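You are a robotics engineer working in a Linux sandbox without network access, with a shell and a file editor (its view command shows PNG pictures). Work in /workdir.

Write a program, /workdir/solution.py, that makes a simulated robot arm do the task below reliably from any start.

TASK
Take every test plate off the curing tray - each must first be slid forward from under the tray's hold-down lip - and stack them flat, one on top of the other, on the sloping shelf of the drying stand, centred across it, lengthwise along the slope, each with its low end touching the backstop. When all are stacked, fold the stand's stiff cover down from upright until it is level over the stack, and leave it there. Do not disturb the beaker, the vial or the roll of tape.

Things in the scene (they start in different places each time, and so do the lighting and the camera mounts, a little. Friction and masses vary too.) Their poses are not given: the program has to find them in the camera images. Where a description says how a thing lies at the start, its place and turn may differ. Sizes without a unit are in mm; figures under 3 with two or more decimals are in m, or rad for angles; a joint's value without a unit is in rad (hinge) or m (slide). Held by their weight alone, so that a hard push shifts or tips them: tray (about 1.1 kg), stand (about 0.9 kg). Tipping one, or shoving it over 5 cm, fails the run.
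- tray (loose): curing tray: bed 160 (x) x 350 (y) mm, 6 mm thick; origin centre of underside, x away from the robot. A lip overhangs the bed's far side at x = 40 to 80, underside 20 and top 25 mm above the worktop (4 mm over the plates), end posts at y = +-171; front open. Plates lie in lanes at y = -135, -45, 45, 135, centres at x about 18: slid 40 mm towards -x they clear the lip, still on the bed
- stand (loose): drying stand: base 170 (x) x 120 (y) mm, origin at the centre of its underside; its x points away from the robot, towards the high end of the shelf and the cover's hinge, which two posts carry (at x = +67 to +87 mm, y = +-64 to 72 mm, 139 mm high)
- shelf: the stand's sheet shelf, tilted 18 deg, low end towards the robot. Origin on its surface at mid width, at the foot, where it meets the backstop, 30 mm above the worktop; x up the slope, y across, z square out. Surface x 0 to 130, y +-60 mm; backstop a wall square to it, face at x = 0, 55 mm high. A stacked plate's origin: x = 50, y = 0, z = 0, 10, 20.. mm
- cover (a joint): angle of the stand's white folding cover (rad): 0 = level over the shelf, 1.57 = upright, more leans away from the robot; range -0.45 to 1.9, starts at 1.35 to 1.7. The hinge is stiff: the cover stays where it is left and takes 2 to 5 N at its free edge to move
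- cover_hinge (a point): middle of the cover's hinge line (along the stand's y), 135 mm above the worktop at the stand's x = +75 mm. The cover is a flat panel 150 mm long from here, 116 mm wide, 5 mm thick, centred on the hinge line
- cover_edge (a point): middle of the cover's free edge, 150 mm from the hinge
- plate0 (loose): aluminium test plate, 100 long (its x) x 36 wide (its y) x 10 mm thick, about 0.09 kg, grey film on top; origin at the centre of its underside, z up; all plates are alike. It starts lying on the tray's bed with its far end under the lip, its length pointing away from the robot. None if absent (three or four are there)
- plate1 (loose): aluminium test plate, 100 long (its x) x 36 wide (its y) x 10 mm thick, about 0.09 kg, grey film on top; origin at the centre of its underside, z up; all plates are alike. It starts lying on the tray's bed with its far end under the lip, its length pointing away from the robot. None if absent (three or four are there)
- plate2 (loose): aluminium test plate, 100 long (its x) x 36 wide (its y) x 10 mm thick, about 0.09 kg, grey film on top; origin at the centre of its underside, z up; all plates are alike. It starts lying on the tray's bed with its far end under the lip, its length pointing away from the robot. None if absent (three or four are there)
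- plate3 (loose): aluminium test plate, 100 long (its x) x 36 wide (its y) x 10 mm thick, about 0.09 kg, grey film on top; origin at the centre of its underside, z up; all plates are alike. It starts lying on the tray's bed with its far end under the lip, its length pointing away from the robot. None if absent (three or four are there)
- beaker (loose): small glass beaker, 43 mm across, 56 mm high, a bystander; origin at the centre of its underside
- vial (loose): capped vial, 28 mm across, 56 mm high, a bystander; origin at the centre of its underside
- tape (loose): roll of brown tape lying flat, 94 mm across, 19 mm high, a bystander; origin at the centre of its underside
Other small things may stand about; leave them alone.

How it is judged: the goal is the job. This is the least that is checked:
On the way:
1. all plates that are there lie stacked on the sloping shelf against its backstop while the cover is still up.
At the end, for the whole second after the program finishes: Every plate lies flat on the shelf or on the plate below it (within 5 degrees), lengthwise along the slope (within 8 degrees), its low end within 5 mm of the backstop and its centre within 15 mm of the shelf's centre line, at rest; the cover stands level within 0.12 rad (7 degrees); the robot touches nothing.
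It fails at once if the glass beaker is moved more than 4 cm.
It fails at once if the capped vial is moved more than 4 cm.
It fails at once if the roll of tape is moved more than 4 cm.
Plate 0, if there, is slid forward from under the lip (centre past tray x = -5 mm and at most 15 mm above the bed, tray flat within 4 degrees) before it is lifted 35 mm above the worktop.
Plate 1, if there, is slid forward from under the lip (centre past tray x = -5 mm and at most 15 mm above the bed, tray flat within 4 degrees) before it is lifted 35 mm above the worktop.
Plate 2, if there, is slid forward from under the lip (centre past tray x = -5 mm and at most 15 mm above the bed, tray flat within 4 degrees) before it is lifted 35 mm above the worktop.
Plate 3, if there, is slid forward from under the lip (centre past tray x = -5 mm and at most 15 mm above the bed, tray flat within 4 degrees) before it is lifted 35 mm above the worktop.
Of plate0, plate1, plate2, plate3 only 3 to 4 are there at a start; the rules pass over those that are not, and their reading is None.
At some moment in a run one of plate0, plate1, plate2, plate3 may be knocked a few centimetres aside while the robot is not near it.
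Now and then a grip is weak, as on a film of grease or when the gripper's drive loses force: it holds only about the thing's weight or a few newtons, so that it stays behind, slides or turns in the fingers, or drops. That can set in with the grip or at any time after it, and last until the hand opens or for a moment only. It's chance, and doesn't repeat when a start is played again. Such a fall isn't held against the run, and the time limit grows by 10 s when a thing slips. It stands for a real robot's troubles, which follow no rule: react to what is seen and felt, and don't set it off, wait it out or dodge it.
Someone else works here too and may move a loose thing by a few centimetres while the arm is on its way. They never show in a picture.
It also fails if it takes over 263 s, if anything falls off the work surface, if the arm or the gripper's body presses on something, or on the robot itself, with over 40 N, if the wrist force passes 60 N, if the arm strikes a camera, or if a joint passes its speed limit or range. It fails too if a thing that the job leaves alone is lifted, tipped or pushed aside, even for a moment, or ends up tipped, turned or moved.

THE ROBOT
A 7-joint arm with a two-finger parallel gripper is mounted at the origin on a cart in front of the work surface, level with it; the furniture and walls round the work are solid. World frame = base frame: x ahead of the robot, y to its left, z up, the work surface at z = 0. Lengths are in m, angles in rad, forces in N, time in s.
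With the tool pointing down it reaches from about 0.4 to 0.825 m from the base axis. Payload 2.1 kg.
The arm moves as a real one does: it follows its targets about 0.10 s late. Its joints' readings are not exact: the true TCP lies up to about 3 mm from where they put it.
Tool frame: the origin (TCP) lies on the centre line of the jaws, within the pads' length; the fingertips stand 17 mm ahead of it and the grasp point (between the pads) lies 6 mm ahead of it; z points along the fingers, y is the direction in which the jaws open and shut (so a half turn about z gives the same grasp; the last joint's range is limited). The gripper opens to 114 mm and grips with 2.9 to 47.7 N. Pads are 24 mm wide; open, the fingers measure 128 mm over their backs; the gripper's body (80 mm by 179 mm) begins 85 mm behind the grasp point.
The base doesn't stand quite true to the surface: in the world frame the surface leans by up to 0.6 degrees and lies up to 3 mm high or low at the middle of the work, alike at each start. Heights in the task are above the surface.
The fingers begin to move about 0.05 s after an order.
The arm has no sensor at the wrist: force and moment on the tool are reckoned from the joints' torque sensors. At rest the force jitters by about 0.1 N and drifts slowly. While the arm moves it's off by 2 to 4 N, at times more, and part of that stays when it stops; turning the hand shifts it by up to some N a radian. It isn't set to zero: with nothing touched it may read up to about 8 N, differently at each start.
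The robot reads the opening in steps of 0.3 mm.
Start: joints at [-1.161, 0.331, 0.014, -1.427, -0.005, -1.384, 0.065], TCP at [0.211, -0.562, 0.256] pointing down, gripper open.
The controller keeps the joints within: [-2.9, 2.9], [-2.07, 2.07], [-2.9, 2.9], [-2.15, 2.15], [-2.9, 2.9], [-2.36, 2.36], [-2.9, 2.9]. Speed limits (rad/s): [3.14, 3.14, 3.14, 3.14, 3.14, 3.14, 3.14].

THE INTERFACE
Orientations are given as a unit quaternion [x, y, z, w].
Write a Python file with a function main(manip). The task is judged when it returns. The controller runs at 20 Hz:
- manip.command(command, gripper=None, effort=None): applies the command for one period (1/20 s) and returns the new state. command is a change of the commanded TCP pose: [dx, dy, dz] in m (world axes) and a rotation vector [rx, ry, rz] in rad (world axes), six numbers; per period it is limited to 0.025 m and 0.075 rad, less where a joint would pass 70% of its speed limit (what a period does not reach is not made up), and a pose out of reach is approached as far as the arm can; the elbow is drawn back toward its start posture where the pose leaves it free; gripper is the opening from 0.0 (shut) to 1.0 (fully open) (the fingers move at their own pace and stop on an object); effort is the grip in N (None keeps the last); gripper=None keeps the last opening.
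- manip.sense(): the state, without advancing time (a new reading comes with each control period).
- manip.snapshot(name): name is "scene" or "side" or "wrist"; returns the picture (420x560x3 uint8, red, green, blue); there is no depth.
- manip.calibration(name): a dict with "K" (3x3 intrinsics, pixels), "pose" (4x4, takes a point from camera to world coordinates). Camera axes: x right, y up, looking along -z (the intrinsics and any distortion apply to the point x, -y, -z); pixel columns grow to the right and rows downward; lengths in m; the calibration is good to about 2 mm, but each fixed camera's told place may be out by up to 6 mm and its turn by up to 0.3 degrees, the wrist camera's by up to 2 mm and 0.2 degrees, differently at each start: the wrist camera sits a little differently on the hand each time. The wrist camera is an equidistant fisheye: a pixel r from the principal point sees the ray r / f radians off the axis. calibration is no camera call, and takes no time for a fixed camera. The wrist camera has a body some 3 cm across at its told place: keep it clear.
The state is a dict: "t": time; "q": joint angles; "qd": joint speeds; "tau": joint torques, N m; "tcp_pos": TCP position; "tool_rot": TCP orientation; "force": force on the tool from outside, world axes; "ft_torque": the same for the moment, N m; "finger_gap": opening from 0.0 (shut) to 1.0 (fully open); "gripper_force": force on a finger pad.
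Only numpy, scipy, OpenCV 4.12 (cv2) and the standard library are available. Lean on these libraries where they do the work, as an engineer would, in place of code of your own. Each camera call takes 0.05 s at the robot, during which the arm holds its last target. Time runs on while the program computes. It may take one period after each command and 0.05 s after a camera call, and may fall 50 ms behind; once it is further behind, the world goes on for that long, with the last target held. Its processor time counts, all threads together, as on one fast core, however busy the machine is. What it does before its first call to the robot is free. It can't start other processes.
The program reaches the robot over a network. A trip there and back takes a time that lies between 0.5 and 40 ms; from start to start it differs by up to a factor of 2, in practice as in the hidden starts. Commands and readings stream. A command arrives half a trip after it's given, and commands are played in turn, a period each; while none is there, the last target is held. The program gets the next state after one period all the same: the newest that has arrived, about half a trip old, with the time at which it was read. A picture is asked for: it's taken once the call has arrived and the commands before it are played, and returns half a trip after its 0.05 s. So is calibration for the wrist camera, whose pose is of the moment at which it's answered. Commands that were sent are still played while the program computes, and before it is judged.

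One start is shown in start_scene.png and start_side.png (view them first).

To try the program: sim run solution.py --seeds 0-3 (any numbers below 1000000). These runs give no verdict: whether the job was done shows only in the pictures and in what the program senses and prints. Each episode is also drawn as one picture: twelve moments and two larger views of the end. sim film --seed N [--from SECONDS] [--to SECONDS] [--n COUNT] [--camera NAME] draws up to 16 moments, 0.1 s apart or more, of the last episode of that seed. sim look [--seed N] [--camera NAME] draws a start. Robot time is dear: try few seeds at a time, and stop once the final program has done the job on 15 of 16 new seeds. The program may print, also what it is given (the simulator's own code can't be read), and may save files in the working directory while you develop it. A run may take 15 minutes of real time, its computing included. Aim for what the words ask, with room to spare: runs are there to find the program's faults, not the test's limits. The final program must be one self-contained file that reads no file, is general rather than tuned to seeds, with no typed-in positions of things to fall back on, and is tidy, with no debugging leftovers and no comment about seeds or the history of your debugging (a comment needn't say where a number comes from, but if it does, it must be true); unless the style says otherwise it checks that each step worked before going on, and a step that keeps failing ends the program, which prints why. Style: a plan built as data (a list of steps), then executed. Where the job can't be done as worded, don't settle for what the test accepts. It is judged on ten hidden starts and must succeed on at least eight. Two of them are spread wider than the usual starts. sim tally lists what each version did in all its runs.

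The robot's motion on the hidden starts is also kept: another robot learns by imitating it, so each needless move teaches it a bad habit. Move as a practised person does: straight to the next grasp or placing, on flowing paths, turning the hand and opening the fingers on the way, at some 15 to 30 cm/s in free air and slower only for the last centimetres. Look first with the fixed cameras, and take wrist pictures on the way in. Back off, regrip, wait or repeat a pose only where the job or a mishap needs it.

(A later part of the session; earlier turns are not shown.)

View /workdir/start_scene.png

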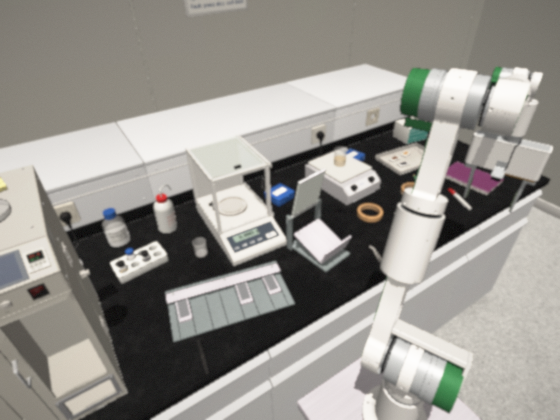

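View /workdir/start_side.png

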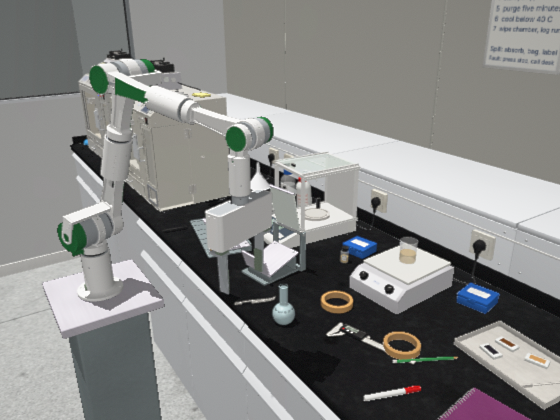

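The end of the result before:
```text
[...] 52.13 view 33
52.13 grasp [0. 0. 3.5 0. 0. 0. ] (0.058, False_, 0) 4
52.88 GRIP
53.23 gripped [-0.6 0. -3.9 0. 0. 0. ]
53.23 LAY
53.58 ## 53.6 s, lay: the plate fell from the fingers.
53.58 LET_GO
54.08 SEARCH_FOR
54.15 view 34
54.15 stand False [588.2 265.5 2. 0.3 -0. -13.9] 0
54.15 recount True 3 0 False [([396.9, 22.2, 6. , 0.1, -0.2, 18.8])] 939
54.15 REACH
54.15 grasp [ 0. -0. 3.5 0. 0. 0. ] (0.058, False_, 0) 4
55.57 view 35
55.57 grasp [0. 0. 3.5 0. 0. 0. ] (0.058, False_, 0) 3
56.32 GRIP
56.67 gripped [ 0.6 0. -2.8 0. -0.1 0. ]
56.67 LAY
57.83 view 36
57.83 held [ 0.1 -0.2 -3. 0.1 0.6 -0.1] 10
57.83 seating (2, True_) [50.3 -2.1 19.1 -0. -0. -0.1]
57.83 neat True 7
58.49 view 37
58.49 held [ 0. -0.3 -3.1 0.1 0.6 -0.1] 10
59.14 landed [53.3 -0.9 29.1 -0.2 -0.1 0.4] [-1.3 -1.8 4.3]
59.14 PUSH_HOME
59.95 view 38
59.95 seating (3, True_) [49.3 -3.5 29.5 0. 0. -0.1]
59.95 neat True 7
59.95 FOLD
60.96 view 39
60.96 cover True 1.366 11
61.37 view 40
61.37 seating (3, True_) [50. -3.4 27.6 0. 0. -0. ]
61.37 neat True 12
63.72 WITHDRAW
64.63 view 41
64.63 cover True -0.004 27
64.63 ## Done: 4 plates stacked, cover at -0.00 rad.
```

```bash
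cd /workdir && sed -n '24,160p' solution.py; python3 - <<'E'
import ast,re
s=open('solution.py').read();t=ast.parse(s)
names={n.name for n in ast.walk(t) if isinstance(n,(ast.FunctionDef,ast.ClassDef))}|{n.id for n in ast.walk(t) if isinstance(n,ast.Name) and isinstance(n.ctx,ast.Store)}
print([n for n in names if len(re.findall(r'\b%s\b'%n,s))<2], len(s.splitlines()))
E
```

```bash
cd /workdir && sim run solution.py --seeds 104-107
```

```text
TRIES = 6                                           # mishaps allowed per plate, and for the cover


class Mishap(Exception):
    """A step did not work."""
    tries = 1   # how many of the allowed tries it uses up


class NotFound(Mishap):
    """A whole search has not accounted for every plate."""
    tries = 3


class NoRoom(Mishap):
    """A plate lies too close to something to be gripped."""


# ------------------------------------------------------------------ geometry

def frame(x=0.0, y=0.0, z=0.0, yaw=0.0, rise=0.0):
    """Pose at (x, y, z), turned by yaw, its x axis climbing by rise."""
    cy, sy, cr, sr = np.cos(yaw), np.sin(yaw), np.cos(rise), np.sin(rise)
    return np.array([[cy * cr, -sy, -cy * sr, x], [sy * cr, cy, -sy * sr, y],
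                     [sr, 0.0, cr, z], [0.0, 0.0, 0.0, 1.0]])


def inv(pose):
    out = np.eye(4)
    out[:3, :3] = pose[:3, :3].T
    out[:3, 3] = -pose[:3, 3] @ pose[:3, :3]
    return out


def apply(pose, points):
    return np.asarray(points) @ pose[:3, :3].T + pose[:3, 3]


def rotmat(rotvec):
    return cv2.Rodrigues(np.asarray(rotvec, float))[0]


def rolled(angle):
    """Pose turned about its x axis."""
    out = np.eye(4)
    out[:3, :3] = rotmat((angle, 0, 0))
    return out


def turn_between(a, b):
    """Rotation vector, in world axes, that takes pose a to pose b."""
    return Rotation.from_matrix(b[:3, :3] @ a[:3, :3].T).as_rotvec()


def blend(a, b, share):
    out = np.eye(4)
    out[:3, :3] = rotmat(turn_between(a, b) * share) @ a[:3, :3]
    out[:3, 3] = a[:3, 3] + (b[:3, 3] - a[:3, 3]) * share
    return out


def yaw_of(pose):
    return np.arctan2(pose[1, 0], pose[0, 0])


def tilt_of(pose):
    return np.arccos(np.clip(pose[2, 2], -1, 1))


def distance(a, b):
    return np.linalg.norm(a[:3, 3] - b[:3, 3])


def box(x, y, z, pose=np.eye(4)):
    """A solid, (pose of its centre, half sizes), from its extents in mm."""
    span = np.array([x, y, z]) * MM
    return pose @ frame(*span.mean(1)), (span[:, 1] - span[:, 0]) / 2


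def placed(pose, boxes):
    return [(pose @ centre, half) for centre, half in boxes]


# ------------------------------------------------------- shapes of the things

SLOPE = np.radians(18)
SHELF = frame(-60 * MM, 0, 30 * MM, rise=SLOPE)     # in the stand's frame
HINGE = frame(75 * MM, 0, 135 * MM)                 # in the stand's frame
LENGTH, WIDTH, THICK = 100 * MM, 36 * MM, 10 * MM   # of a plate
BED, LIP_X = 6 * MM, 40 * MM                        # in the tray's frame
LANES = [frame(18 * MM, y * MM, BED) for y in (-135, -45, 45, 135)]
COVER_LENGTH = 150 * MM


@dataclass
class Shape:
    """What a thing looks like: its solids' outlines or, if it has any, lines on it.

    A line is (start, end, direction of its brighter side), in mm.
    """
    solids: list
    lines: list = field(default_factory=list)
    spacing: float = 10 * MM
    lighter: bool = True    # it is known which side of each edge is brighter


def rectangle(x, y, z, outward):
    """Two long lines, then two short ones; brighter outside (1) or inside (-1)."""
    return ([((-x, s * y, z), (x, s * y, z), (0, s * outward, 0)) for s in (-1, 1)]
            + [((s * x, -y, z), (s * x, y, z), (s * outward, 0, 0)) for s in (-1, 1)])


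TRAY = Shape([box((-80, 80), (-175, 175), (0, 6)),
              box((40, 80), (-175, 175), (20, 25)),
              box((76, 80), (-175, 175), (0, 25))], spacing=14 * MM)
STAND = Shape([box((0, 130), (-60, 60), (-2, 0), SHELF),
               box((-5, 0), (-60, 60), (-2, 55), SHELF),
               box((-85, 87), (-60, 60), (0, 6)),
               box((67, 87), (64, 72), (0, 139)),
               box((67, 87), (-72, -64), (0, 139))])
COVER = Shape([box((-150, -8), (-58, 58), (-2.5, 2.5))], lighter=False)
PLATE = Shape([box((-50, 50), (-18, 18), (0, 10))],     # lines: the film's border, then the rim
              rectangle(40, 14, 10, 1) + rectangle(50, 18, 10, -1), spacing=4 * MM)
PLATE_CORNERS = np.array(list(itertools.product((-LENGTH / 2, LENGTH / 2), (-WIDTH / 2, WIDTH / 2), (0.0,))))
LIP_POSTS = [box((40, 80), (167, 175), (0, 20)), box((40, 80), (-175, -167), (0, 20))]
LIP_MARGIN = [box((32, 40), (-175, 175), (20, 25))]     # the lip's edge looks just like the film's end


def stood_up(roll=0.0):
    """A plate standing on its long edge, its film facing along y and rolled upwards."""
    return frame(z=THICK / 2 * abs(roll)) @ rolled(roll) @ frame(0, -THICK / 2, WIDTH / 2) @ rolled(-np.pi / 2)


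def plate_on_edge(roll):
    """The shape of such a plate. Its lines are the borders of its shaded face, then the film's ends."""
    pose = stood_up(roll)
    lines = [(*apply(pose, np.array([a, b]) * MM) / MM, pose[:3, :3] @ side)
             for a, b, side in rectangle(50, 18, 10, 1)[:2] + PLATE.lines[2:4]]
['__getitem__', 'main', '__len__'] 1422
```

```text
seed 104: ran (31.01 s, 1.2 s of it while the program computed)
  peaks (forces smoothed over 0.04 s; joint_speed as a share of its limit): {'wrist_N': 9.84, 'joint_speed': 0.42}; upsets: ['plate0 knocked at 27.2 s']
  printed:
    Done: 3 plates stacked, cover at -0.01 rad.
seed 105: ran (32.27 s, 1.38 s of it while the program computed)
  peaks (forces smoothed over 0.04 s; joint_speed as a share of its limit): {'wrist_N': 6.66, 'joint_speed': 0.47}; upsets: ['stand was moved 29 mm at 6.4 s', 'plate1 knocked at 27.3 s']
  printed:
    Done: 3 plates stacked, cover at -0.02 rad.
seed 106: ran (42.77 s, 1.59 s of it while the program computed)
  peaks (forces smoothed over 0.04 s; joint_speed as a share of its limit): {'wrist_N': 11.06, 'joint_speed': 0.41}
  printed:
    Done: 4 plates stacked, cover at 0.00 rad.
seed 107: ran (39.18 s, 1.35 s of it while the program computed)
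  peaks (forces smoothed over 0.04 s; joint_speed as a share of its limit): {'wrist_N': 9.64, 'joint_speed': 0.4}
  printed:
    Done: 4 plates stacked, cover at 0.00 rad.
seed 104 drawn, picture: /workdir/pics/film_56_104.png
seed 105 drawn, picture: /workdir/pics/film_56_105.png
seed 106 drawn, picture: /workdir/pics/film_56_106.png
seed 107 drawn, picture: /workdir/pics/film_56_107.png
4 run
```

```bash
cd /workdir && sim film --seed 104 --from 26.0 --to 28.2 --n 12 --camera wrist; sim film --seed 105 --from 26.8 --to 29.0 --n 12 --camera wrist;  sim film --seed 104 --from 26.8 --to 31 --n 4 --camera side; sim film --seed 105 --from 26.8 --to 32.2 --n 4 --camera side
```

```text
picture: /workdir/pics/part_5_104.png
picture: /workdir/pics/part_6_105.png
picture: /workdir/pics/part_7_104.png
picture: /workdir/pics/part_8_105.png
```

View /workdir/pics/part_5_104.png

View /workdir/pics/part_6_105.png

View /workdir/pics/part_7_104.png

View /workdir/pics/part_8_105.png

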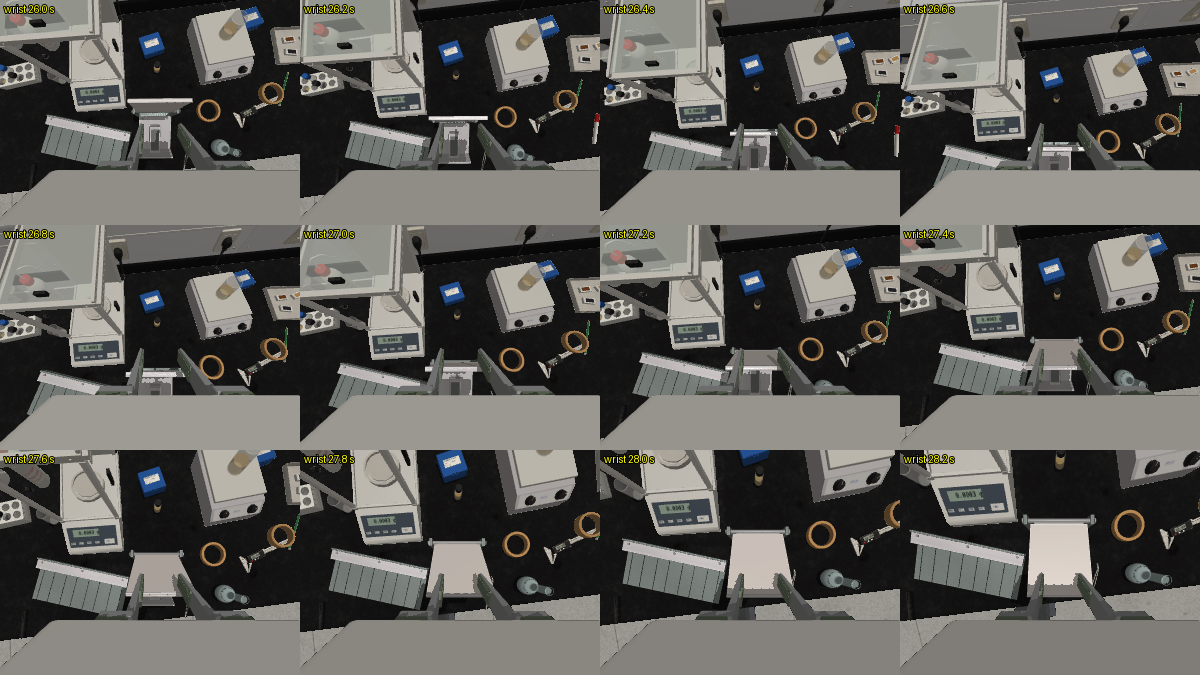

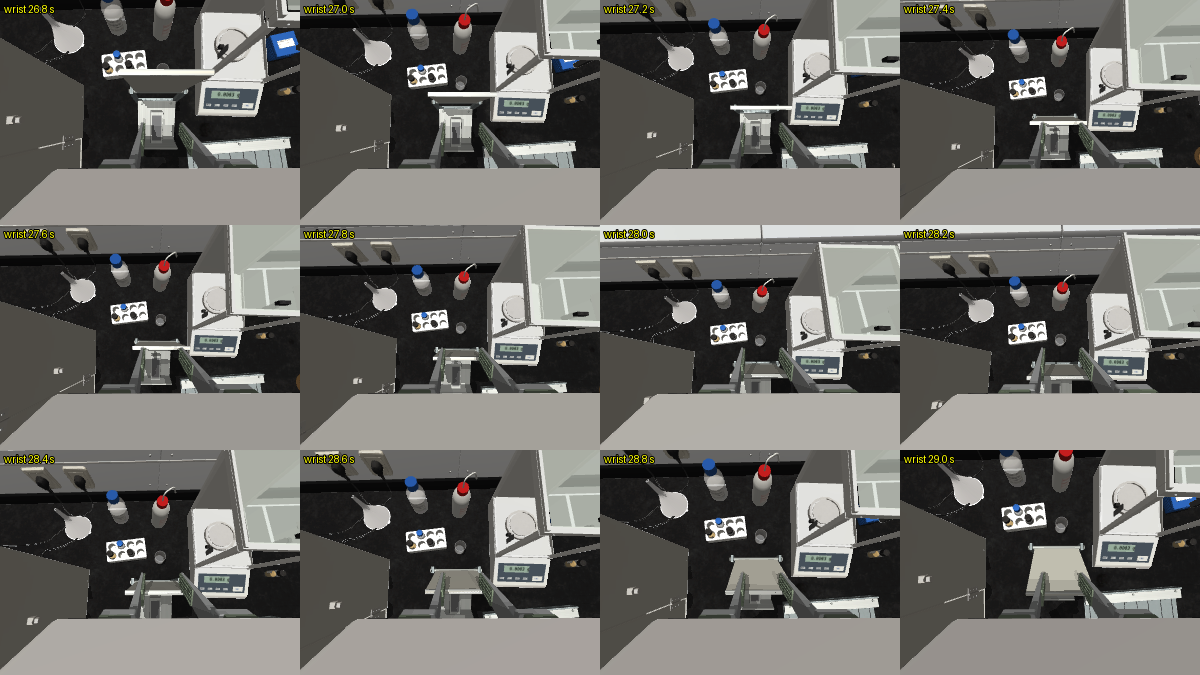

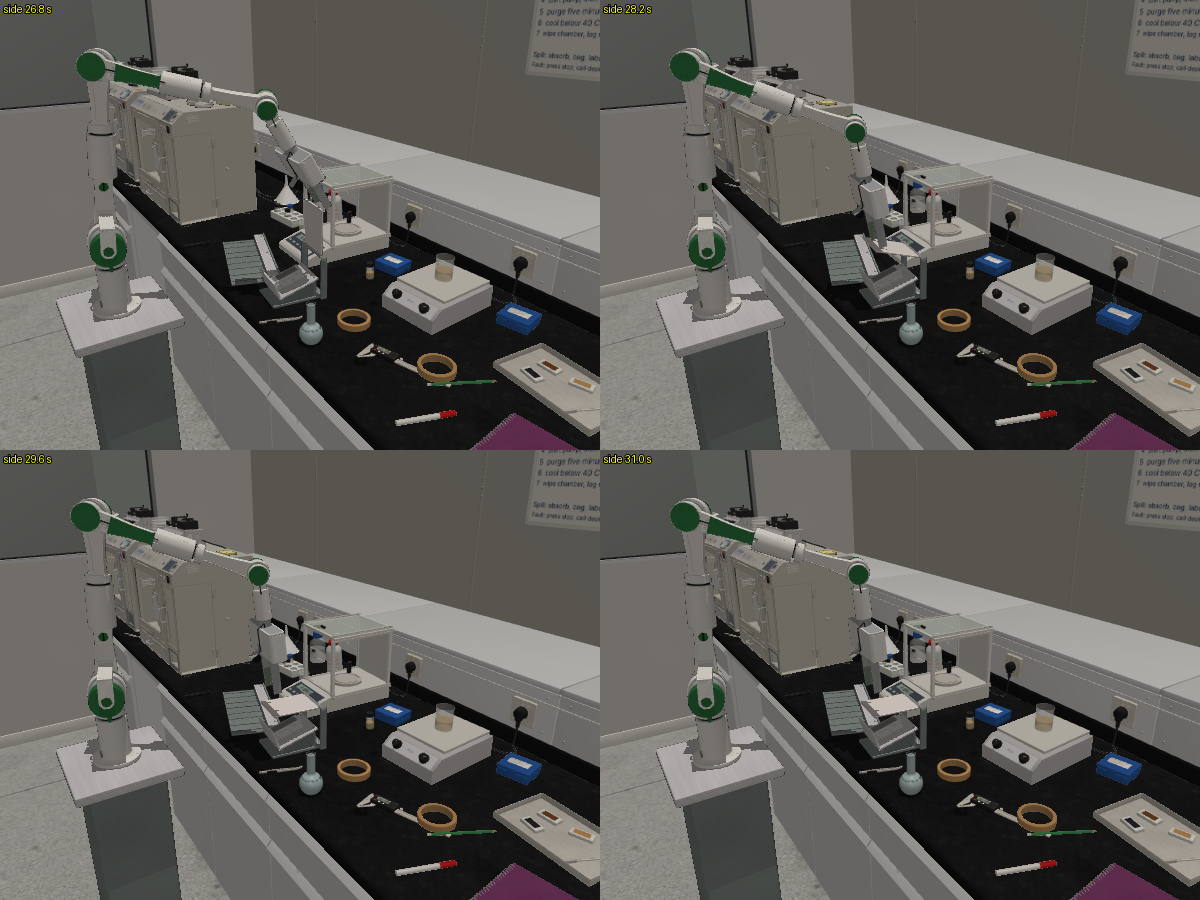

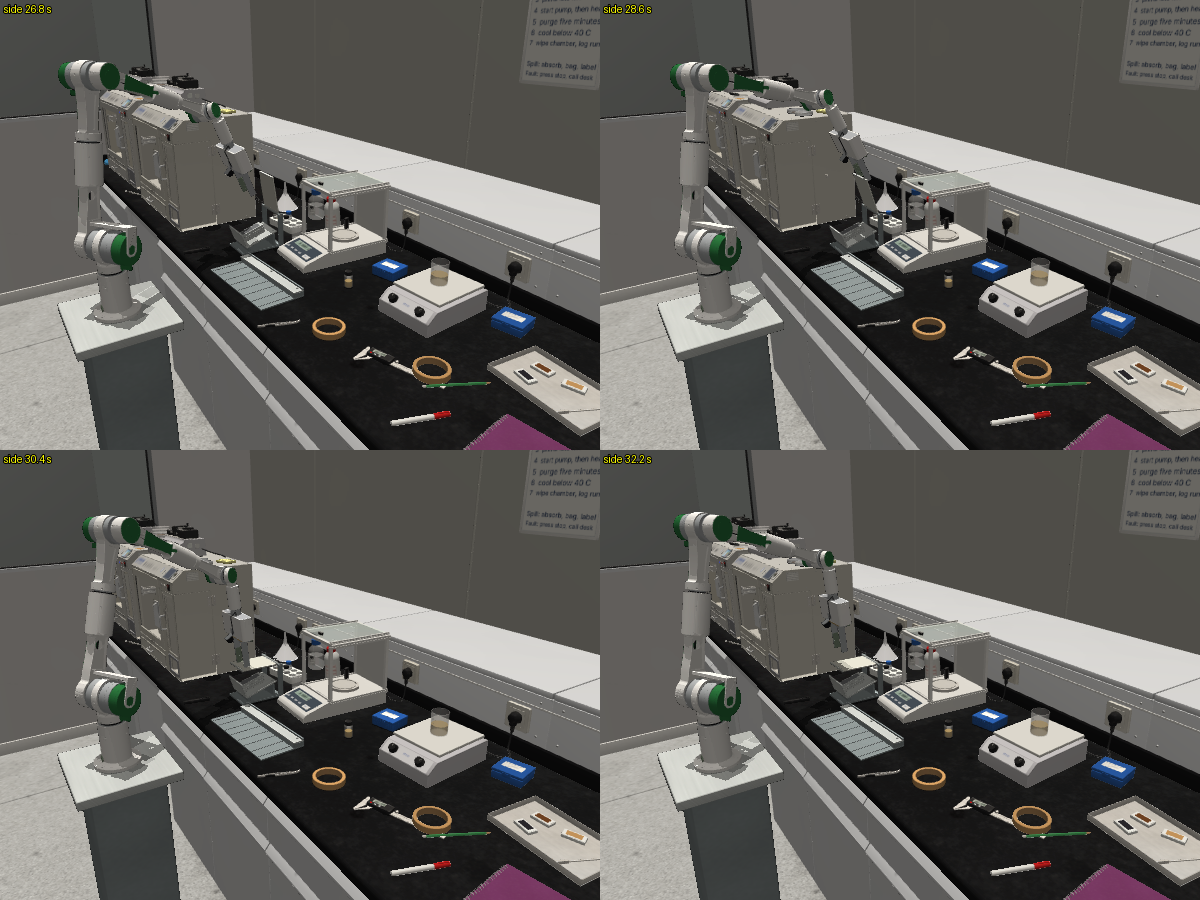

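```bash
cd /workdir && for a in "104 27.1 28.3 side" "104 27.1 27.4 wrist" "105 27.2 27.7 wrist" "105 27.2 28.0 scene"; do set -- $a; sim film --seed $1 --from $2 --to $3 --n 2 --camera $4; done; python3 - <<'E'
import cv2,numpy as np,glob,os
F=sorted(glob.glob('pics/part_*'),key=os.path.getmtime)[-4:]
rows=[]
for f,(x,y) in zip(F,((290,280),(308,310),(310,270),(190,230))):
    im=cv2.imread(f);print(im.shape);w=im.shape[1]//2
    rows.append(np.vstack([cv2.resize(im[y-55:y+55,k*w+x-55:k*w+x+55],None,fx=4.2,fy=4.2,interpolation=cv2.INTER_CUBIC) for k in(0,1)]))
cv2.imwrite('t.png',np.hstack(rows))
E
```

View /workdir/t.png

```text
picture: /workdir/pics/part_9_104.png
picture: /workdir/pics/part_10_104.png
picture: /workdir/pics/part_11_105.png
picture: /workdir/pics/part_12_105.png
(450, 1200, 3)
(450, 1200, 3)
(450, 1200, 3)
(450, 1200, 3)
```

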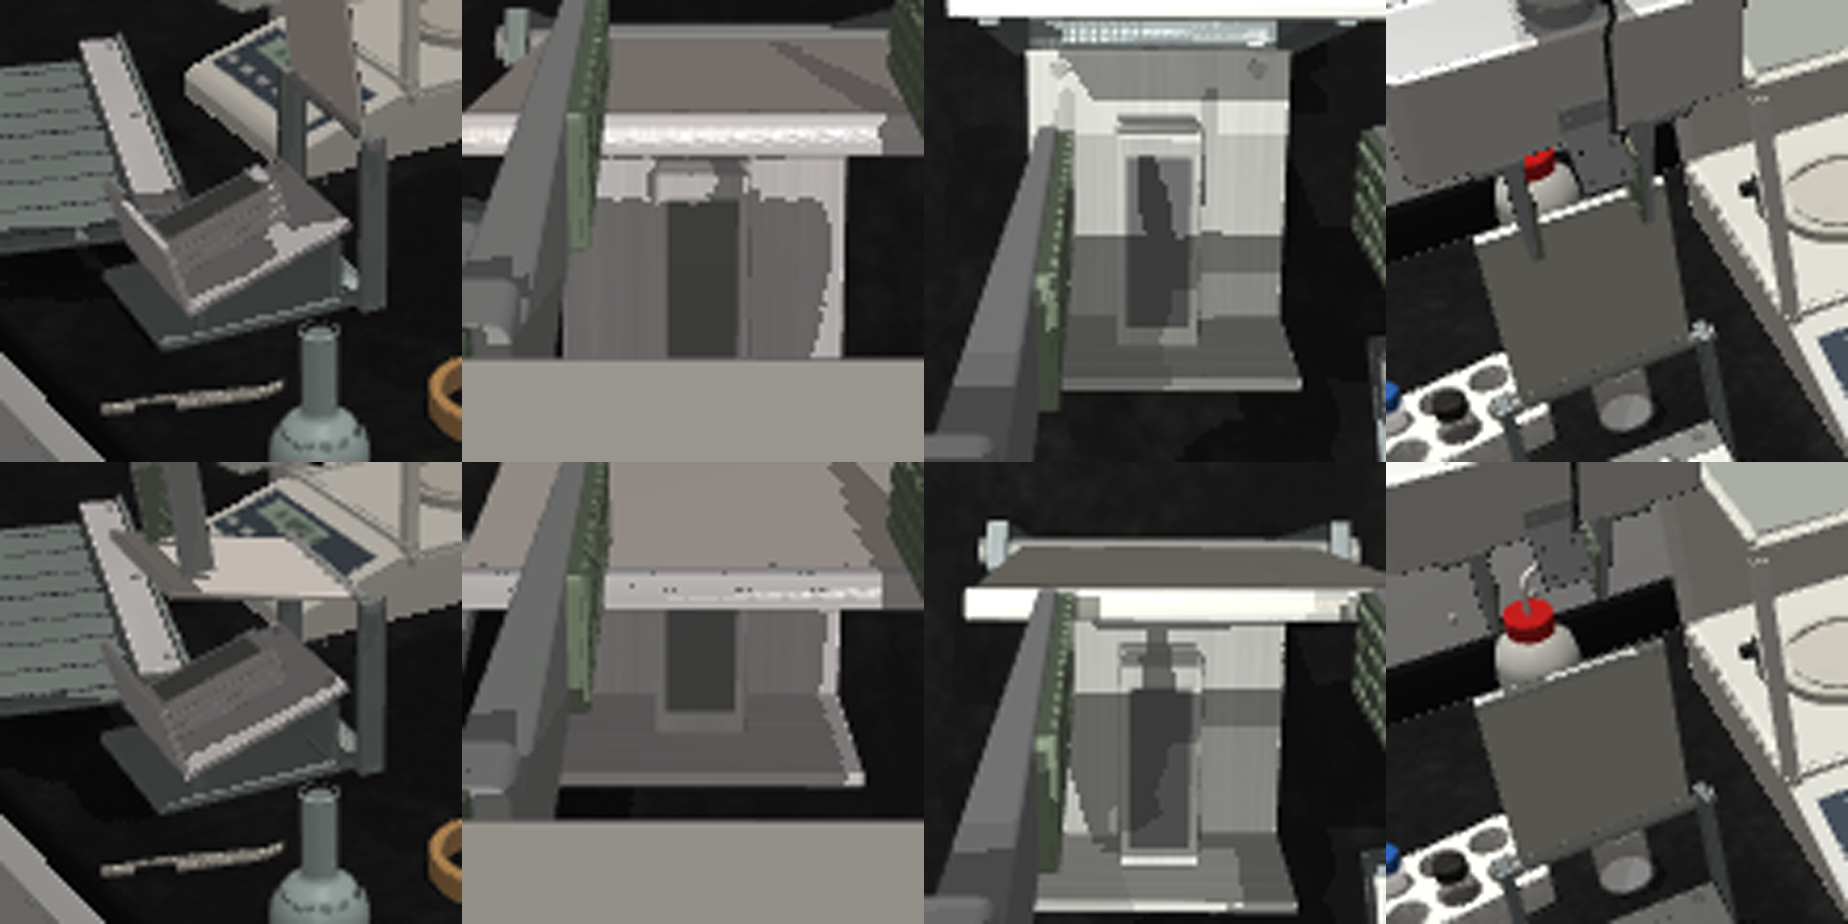

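```bash
cd /workdir && sim run solution.py --seeds 108-111; sim run solution.py --seeds 112-115
```

```text
seed 108: ran (39.68 s, 1.36 s of it while the program computed)
  peaks (forces smoothed over 0.04 s; joint_speed as a share of its limit): {'wrist_N': 8.73, 'joint_speed': 0.39}; upsets: ['stand was moved 27 mm at 3.9 s']
  printed:
    Done: 4 plates stacked, cover at -0.03 rad.
seed 109: ran (31.17 s, 1.37 s of it while the program computed)
  peaks (forces smoothed over 0.04 s; joint_speed as a share of its limit): {'wrist_N': 6.95, 'joint_speed': 0.39}
  printed:
    Done: 3 plates stacked, cover at -0.00 rad.
seed 110: ran (38.69 s, 1.62 s of it while the program computed)
  peaks (forces smoothed over 0.04 s; joint_speed as a share of its limit): {'wrist_N': 9.6, 'joint_speed': 0.43}
  printed:
    Done: 4 plates stacked, cover at 0.01 rad.
seed 111: ran (49.42 s, 2.33 s of it while the program computed)
  peaks (forces smoothed over 0.04 s; joint_speed as a share of its limit): {'wrist_N': 7.67, 'joint_speed': 0.41}; upsets: ['plate0 knocked at 12.0 s']
  printed:
    15.9 s, lay: the stack has been disturbed.
    Done: 3 plates stacked, cover at -0.00 rad.
seed 108 drawn, picture: /workdir/pics/film_60_108.png
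seed 109 drawn, picture: /workdir/pics/film_60_109.png
seed 110 drawn, picture: /workdir/pics/film_60_110.png
seed 111 drawn, picture: /workdir/pics/film_60_111.png
4 run
seed 112: ran (45.12 s, 2.48 s of it while the program computed)
  peaks (forces smoothed over 0.04 s; joint_speed as a share of its limit): {'wrist_N': 6.48, 'joint_speed': 0.4}
  printed:
    6.4 s, lay: the plate fell from the fingers.
    Done: 4 plates stacked, cover at -0.03 rad.
seed 113: ran (31.62 s, 1.23 s of it while the program computed)
  peaks (forces smoothed over 0.04 s; joint_speed as a share of its limit): {'wrist_N': 8.77, 'joint_speed': 0.31}
  printed:
    Done: 3 plates stacked, cover at -0.01 rad.
seed 114: ran (51.39 s, 2.67 s of it while the program computed)
  peaks (forces smoothed over 0.04 s; joint_speed as a share of its limit): {'wrist_N': 15.7, 'joint_speed': 0.71}; upsets: ['plate0 knocked at 17.0 s']
  printed:
    7.3 s, lay: the plate sits too awkwardly in the fingers to be laid.
    20.6 s, lay: the stack has been disturbed.
    Done: 3 plates stacked, cover at 0.00 rad.
seed 115: ran (41.18 s, 1.63 s of it while the program computed)
  peaks (forces smoothed over 0.04 s; joint_speed as a share of its limit): {'wrist_N': 7.86, 'joint_speed': 0.44}; upsets: ['plate0 knocked at 32.0 s']
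  printed:
    Done: 4 plates stacked, cover at -0.04 rad.
seed 112 drawn, picture: /workdir/pics/film_64_112.png
seed 113 drawn, picture: /workdir/pics/film_64_113.png
seed 114 drawn, picture: /workdir/pics/film_64_114.png
seed 115 drawn, picture: /workdir/pics/film_64_115.png
4 run
```

```bash
cd /workdir && sim run solution.py --seeds 116-119; sim tally | tail -1
```

```text
seed 116: ran (39.22 s, 1.51 s of it while the program computed)
  peaks (forces smoothed over 0.04 s; joint_speed as a share of its limit): {'wrist_N': 6.29, 'joint_speed': 0.54}
  printed:
    Done: 4 plates stacked, cover at -0.00 rad.
seed 117: ran (31.72 s, 1.4 s of it while the program computed)
  peaks (forces smoothed over 0.04 s; joint_speed as a share of its limit): {'wrist_N': 9.15, 'joint_speed': 0.34}; upsets: ['stand was moved 29 mm at 3.0 s']
  printed:
    Done: 3 plates stacked, cover at -0.01 rad.
seed 118: ran (51.42 s, 3.21 s of it while the program computed)
  peaks (forces smoothed over 0.04 s; joint_speed as a share of its limit): {'wrist_N': 9.3, 'joint_speed': 0.35}; upsets: ['stand was moved 15 mm at 6.3 s', 'plate1 knocked at 22.0 s']
  printed:
    23.2 s, lay: the stack has been disturbed.
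    30.5 s, reach: there is no room for a finger beside the plate.
    Done: 3 plates stacked, cover at -0.01 rad.
seed 119: ran (39.79 s, 1.38 s of it while the program computed)
  peaks (forces smoothed over 0.04 s; joint_speed as a share of its limit): {'wrist_N': 5.84, 'joint_speed': 0.42}; upsets: ['stand was moved 27 mm at 6.7 s']
  printed:
    Done: 4 plates stacked, cover at -0.00 rad.
seed 116 drawn, picture: /workdir/pics/film_68_116.png
seed 117 drawn, picture: /workdir/pics/film_68_117.png
seed 118 drawn, picture: /workdir/pics/film_68_118.png
seed 119 drawn, picture: /workdir/pics/film_68_119.png
4 run
version 16, solution.py as it stands: 16 runs, on seeds 104-119; peak wrist force 16 N, highest fall 1 mm, largest shift of a thing to be left alone 0 mm
```

```bash
cd /workdir && cat > cs.py <<'E'
import cv2,numpy as np,glob,subprocess
T={104:31.01,105:32.27,106:42.77,107:39.18,108:39.68,109:31.17,110:38.69,111:49.42,112:45.12,113:31.62,114:51.39,115:41.18,116:39.22,117:31.72,118:51.42,119:39.79}
tiles=[]
for s,t in T.items():
    f=subprocess.run(f'sim film --seed {s} --from {t-6.3:.1f} --to {t-5.6:.1f} --n 2 --camera wrist',shell=True,capture_output=True,text=True).stdout.split()[-1]
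    a=cv2.imread(f)[:,600:][110:350,210:420];a=cv2.resize(a,(298,340))
    e=cv2.imread(sorted(glob.glob(f'pics/film_*_{s}.png'))[-1]);b=cv2.resize(e[675+130:675+380,600+160:600+420],(354,340));c=cv2.resize(e[675:675+340,0:600],(300,170))
    d=cv2.resize(e[450+60:450+215,900+40:900+280],(300,170))
    x=np.hstack([a,b,np.vstack([c,d])]);cv2.putText(x,str(s),(5,28),0,1,(0,255,255),2);tiles.append(x)
for k in(0,1):cv2.imwrite(f'cs{k}.png',np.vstack([np.hstack(tiles[i:i+2]) for i in range(8*k,8*k+8,2)]))
E
python3 cs.py
```

View /workdir/cs0.png

View /workdir/cs1.png

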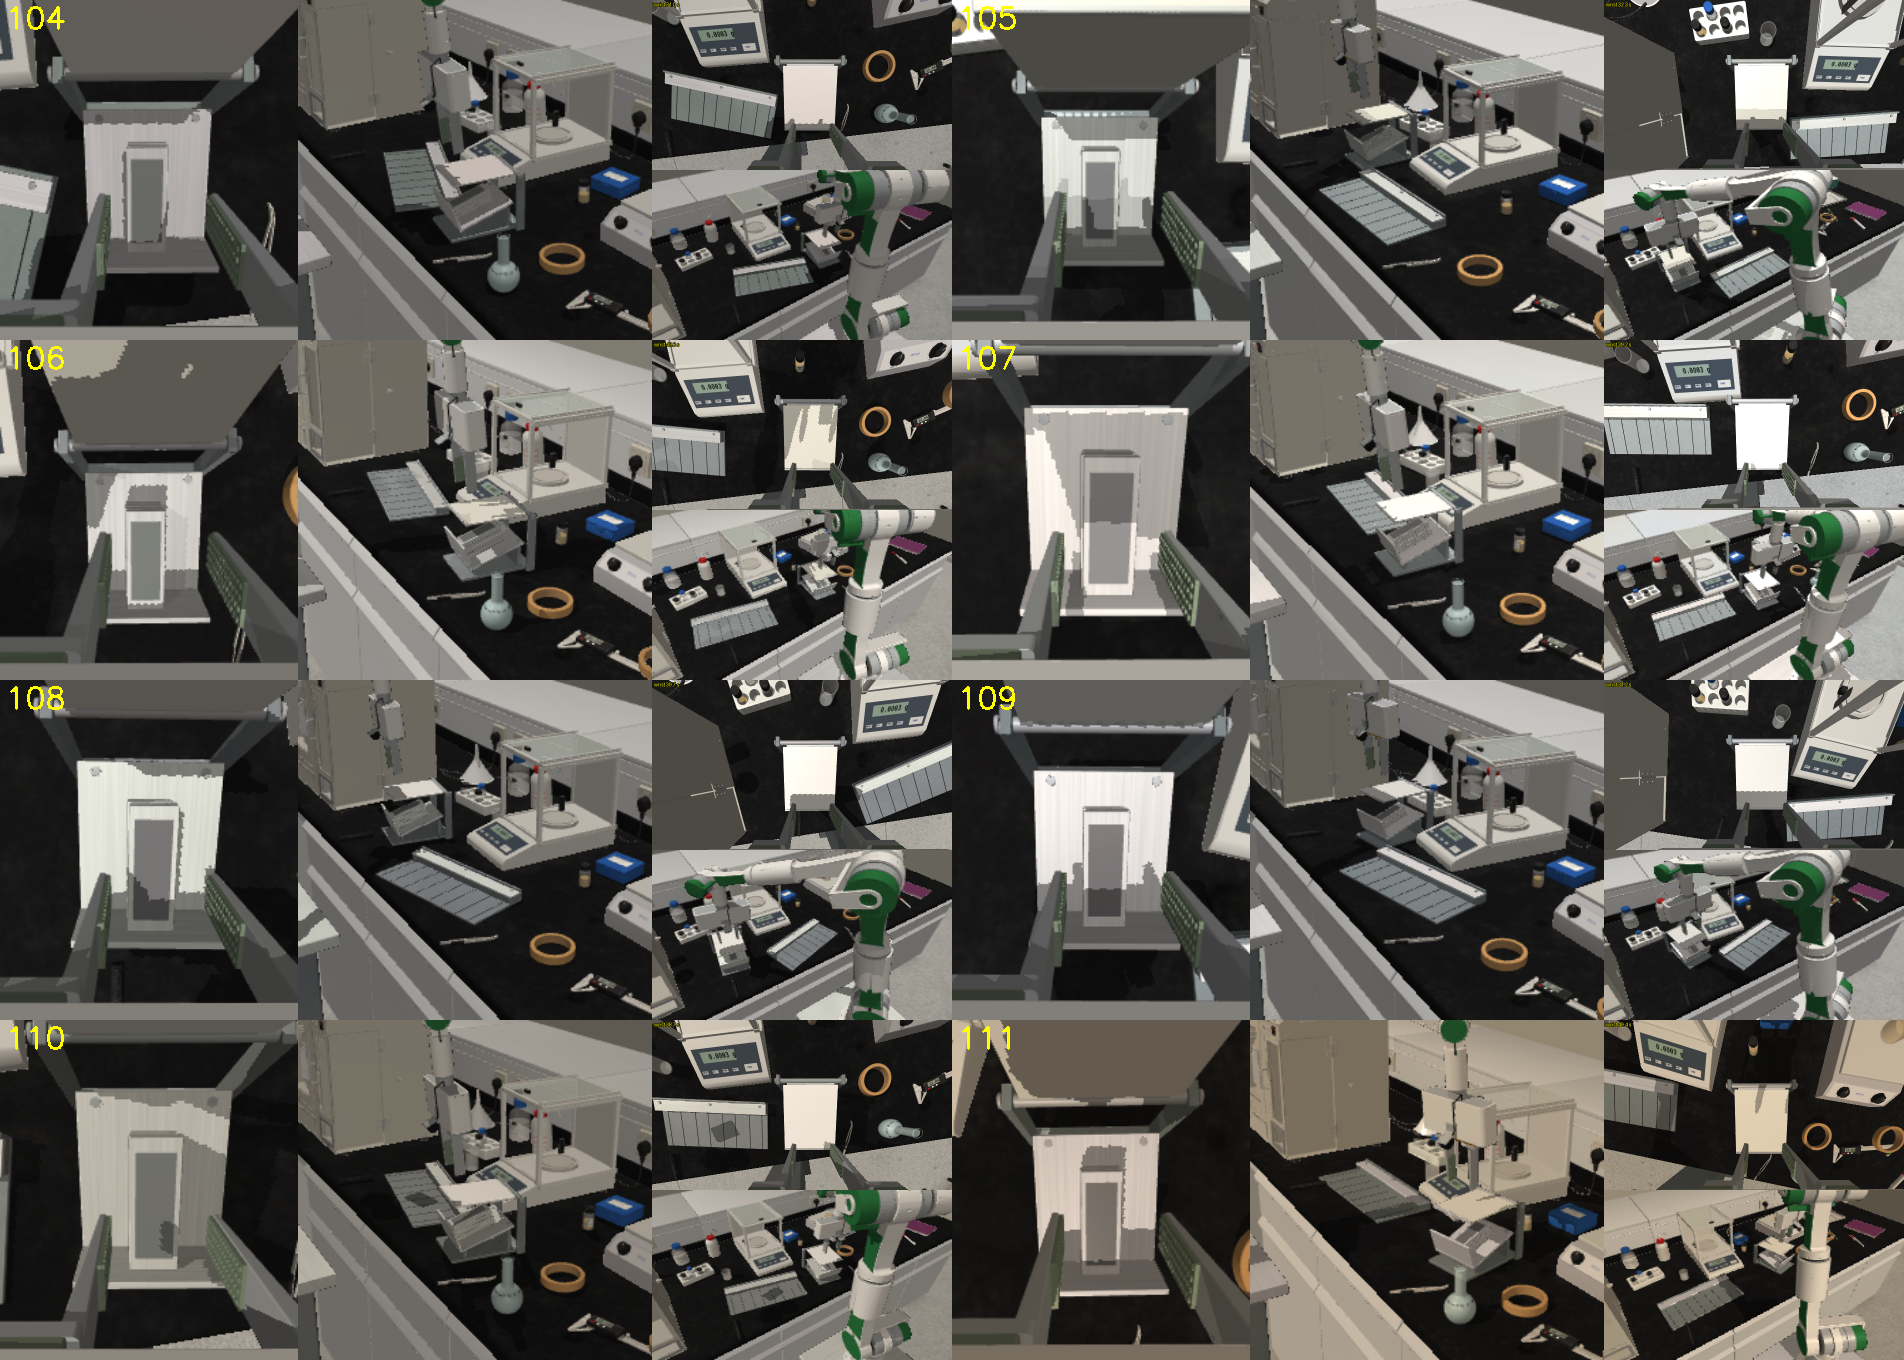

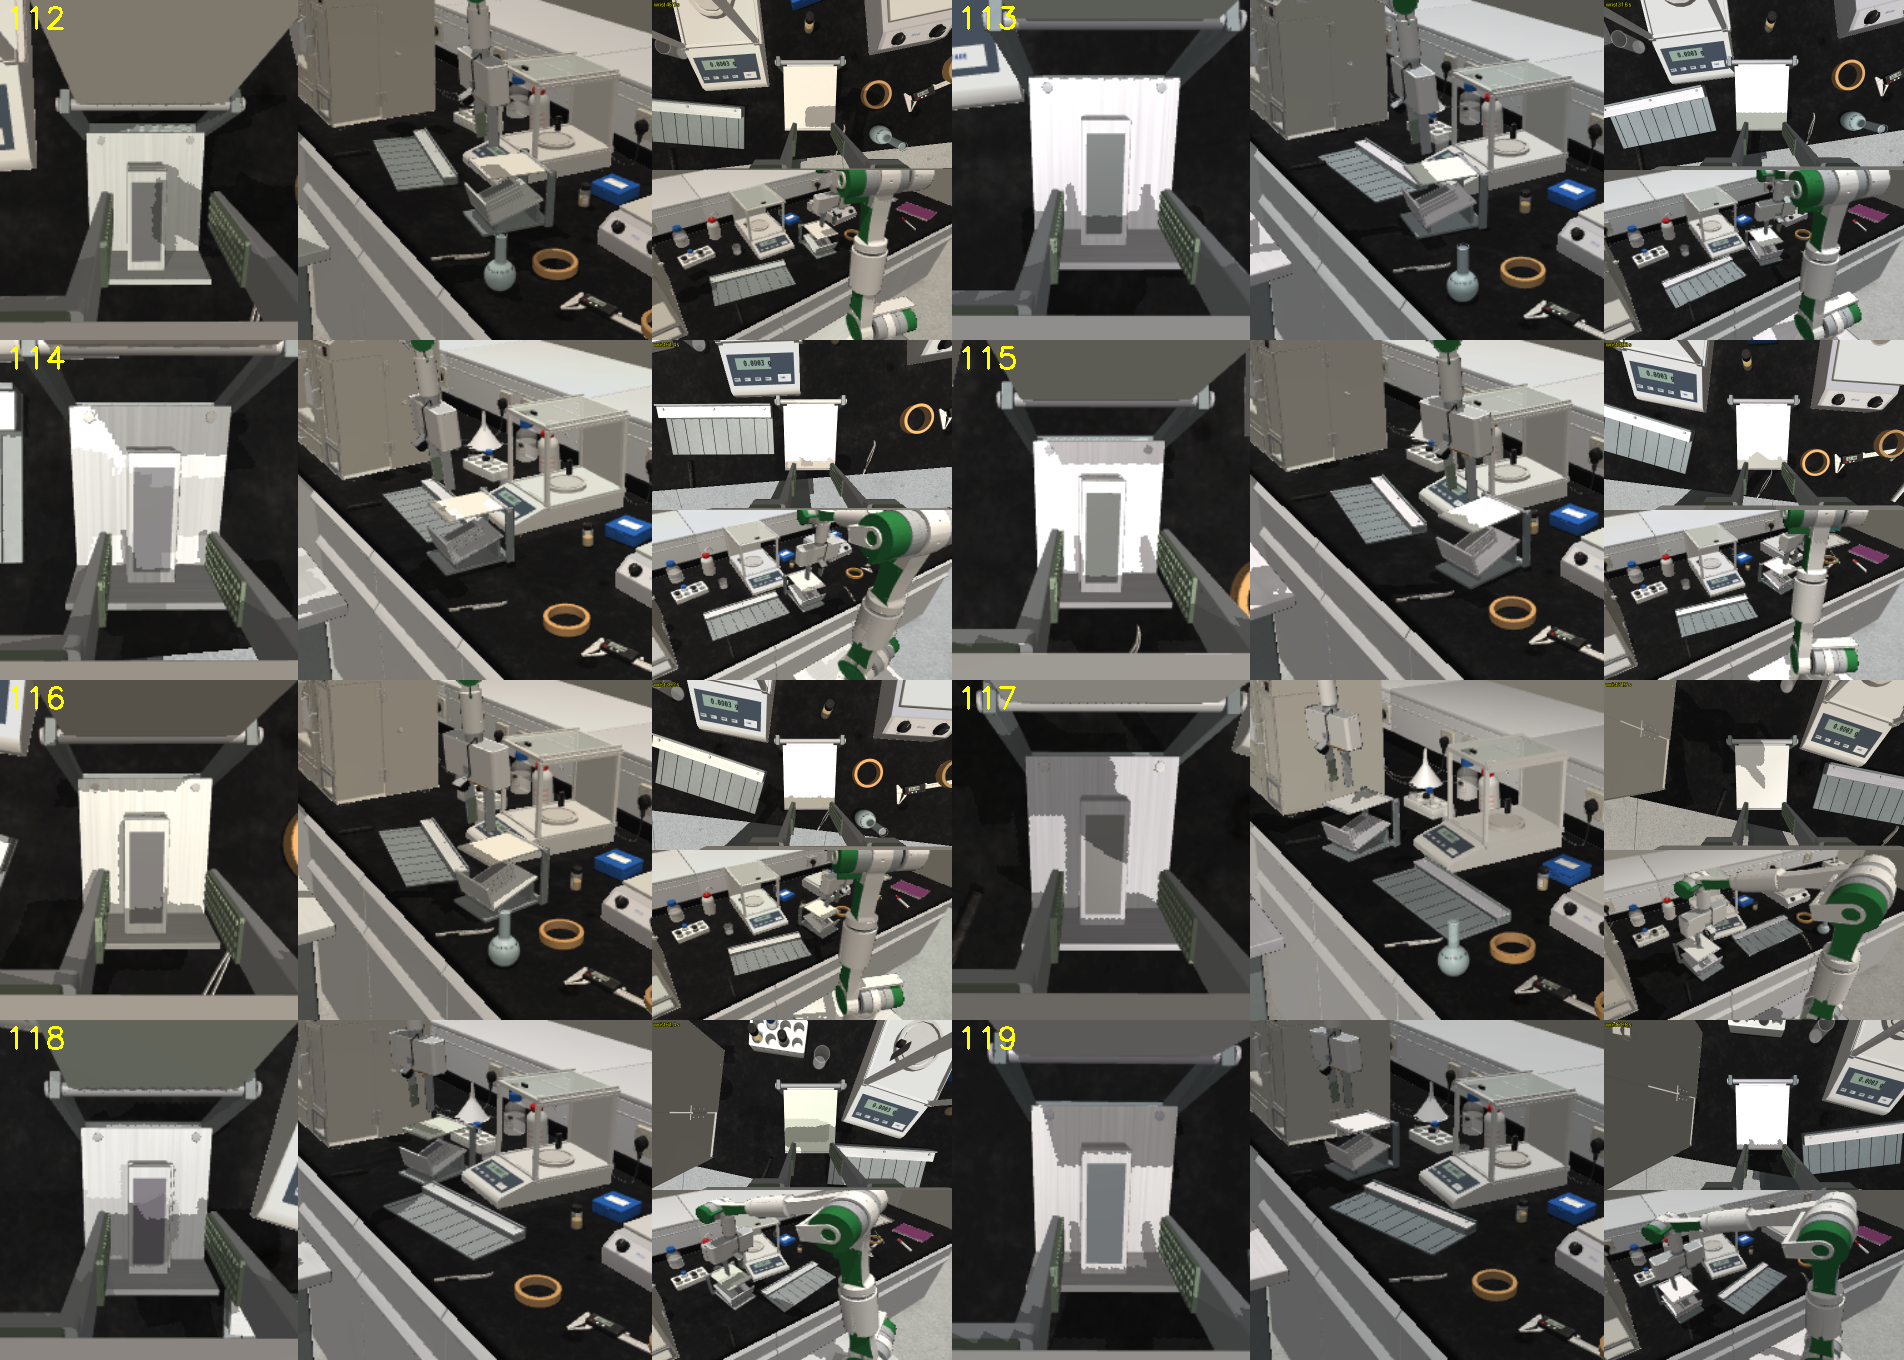

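```bash
cd /workdir && f=$(sim film --seed 114 --from 5.4 --to 10.9 --n 12 --camera wrist | awk '{print $2}'); cp $f t.png; sim tally | tail -5; grep -n -i -E "seed|debug|todo|open\(" solution.py
```

View /workdir/t.png

```text
version 12, solution.py: 4 runs, on seeds 100-103; peak wrist force 14 N, highest fall 3 mm, largest shift of a thing to be left alone 0 mm
version 13, dev.py: 5 runs, on seeds 100,1002,1070,1126; peak wrist force 13 N, highest fall 3 mm, largest shift of a thing to be left alone 0 mm
version 14, dev.py: 5 runs, on seeds 1070; peak wrist force 27 N, highest fall 28 mm, largest shift of a thing to be left alone 0 mm
version 15, iE.py: 2 runs, on seeds 12; peak wrist force 8 N, highest fall 4 mm, largest shift of a thing to be left alone 0 mm
version 16, solution.py as it stands: 16 runs, on seeds 104-119; peak wrist force 16 N, highest fall 1 mm, largest shift of a thing to be left alone 0 mm
```

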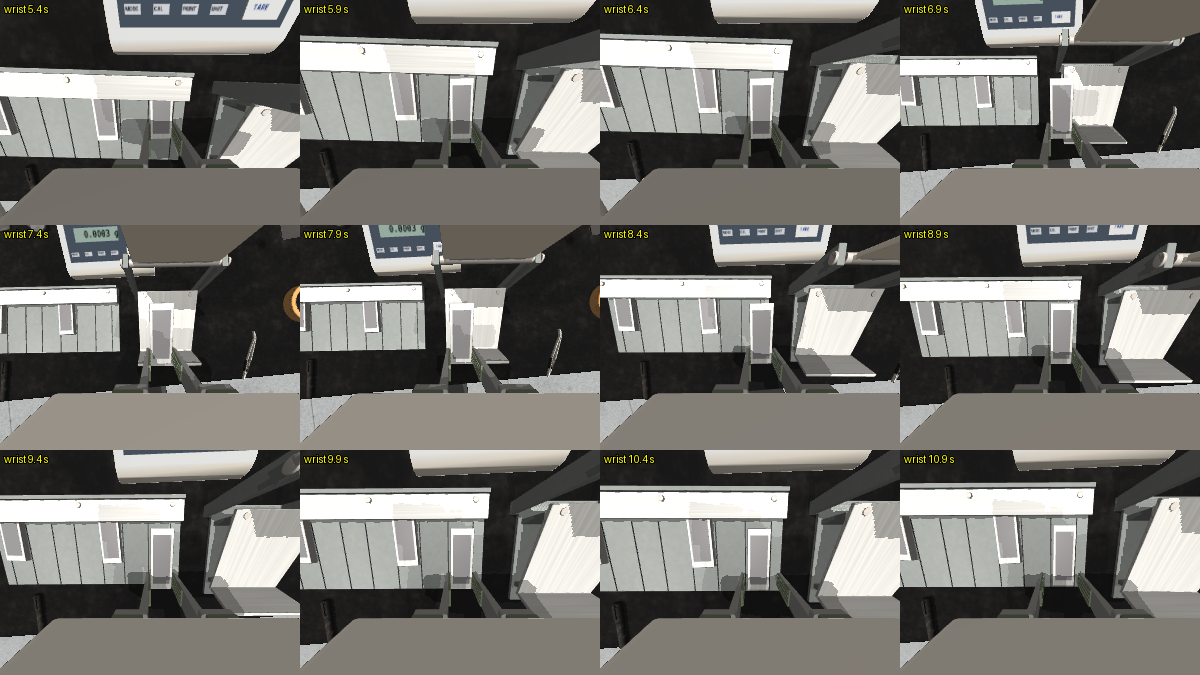

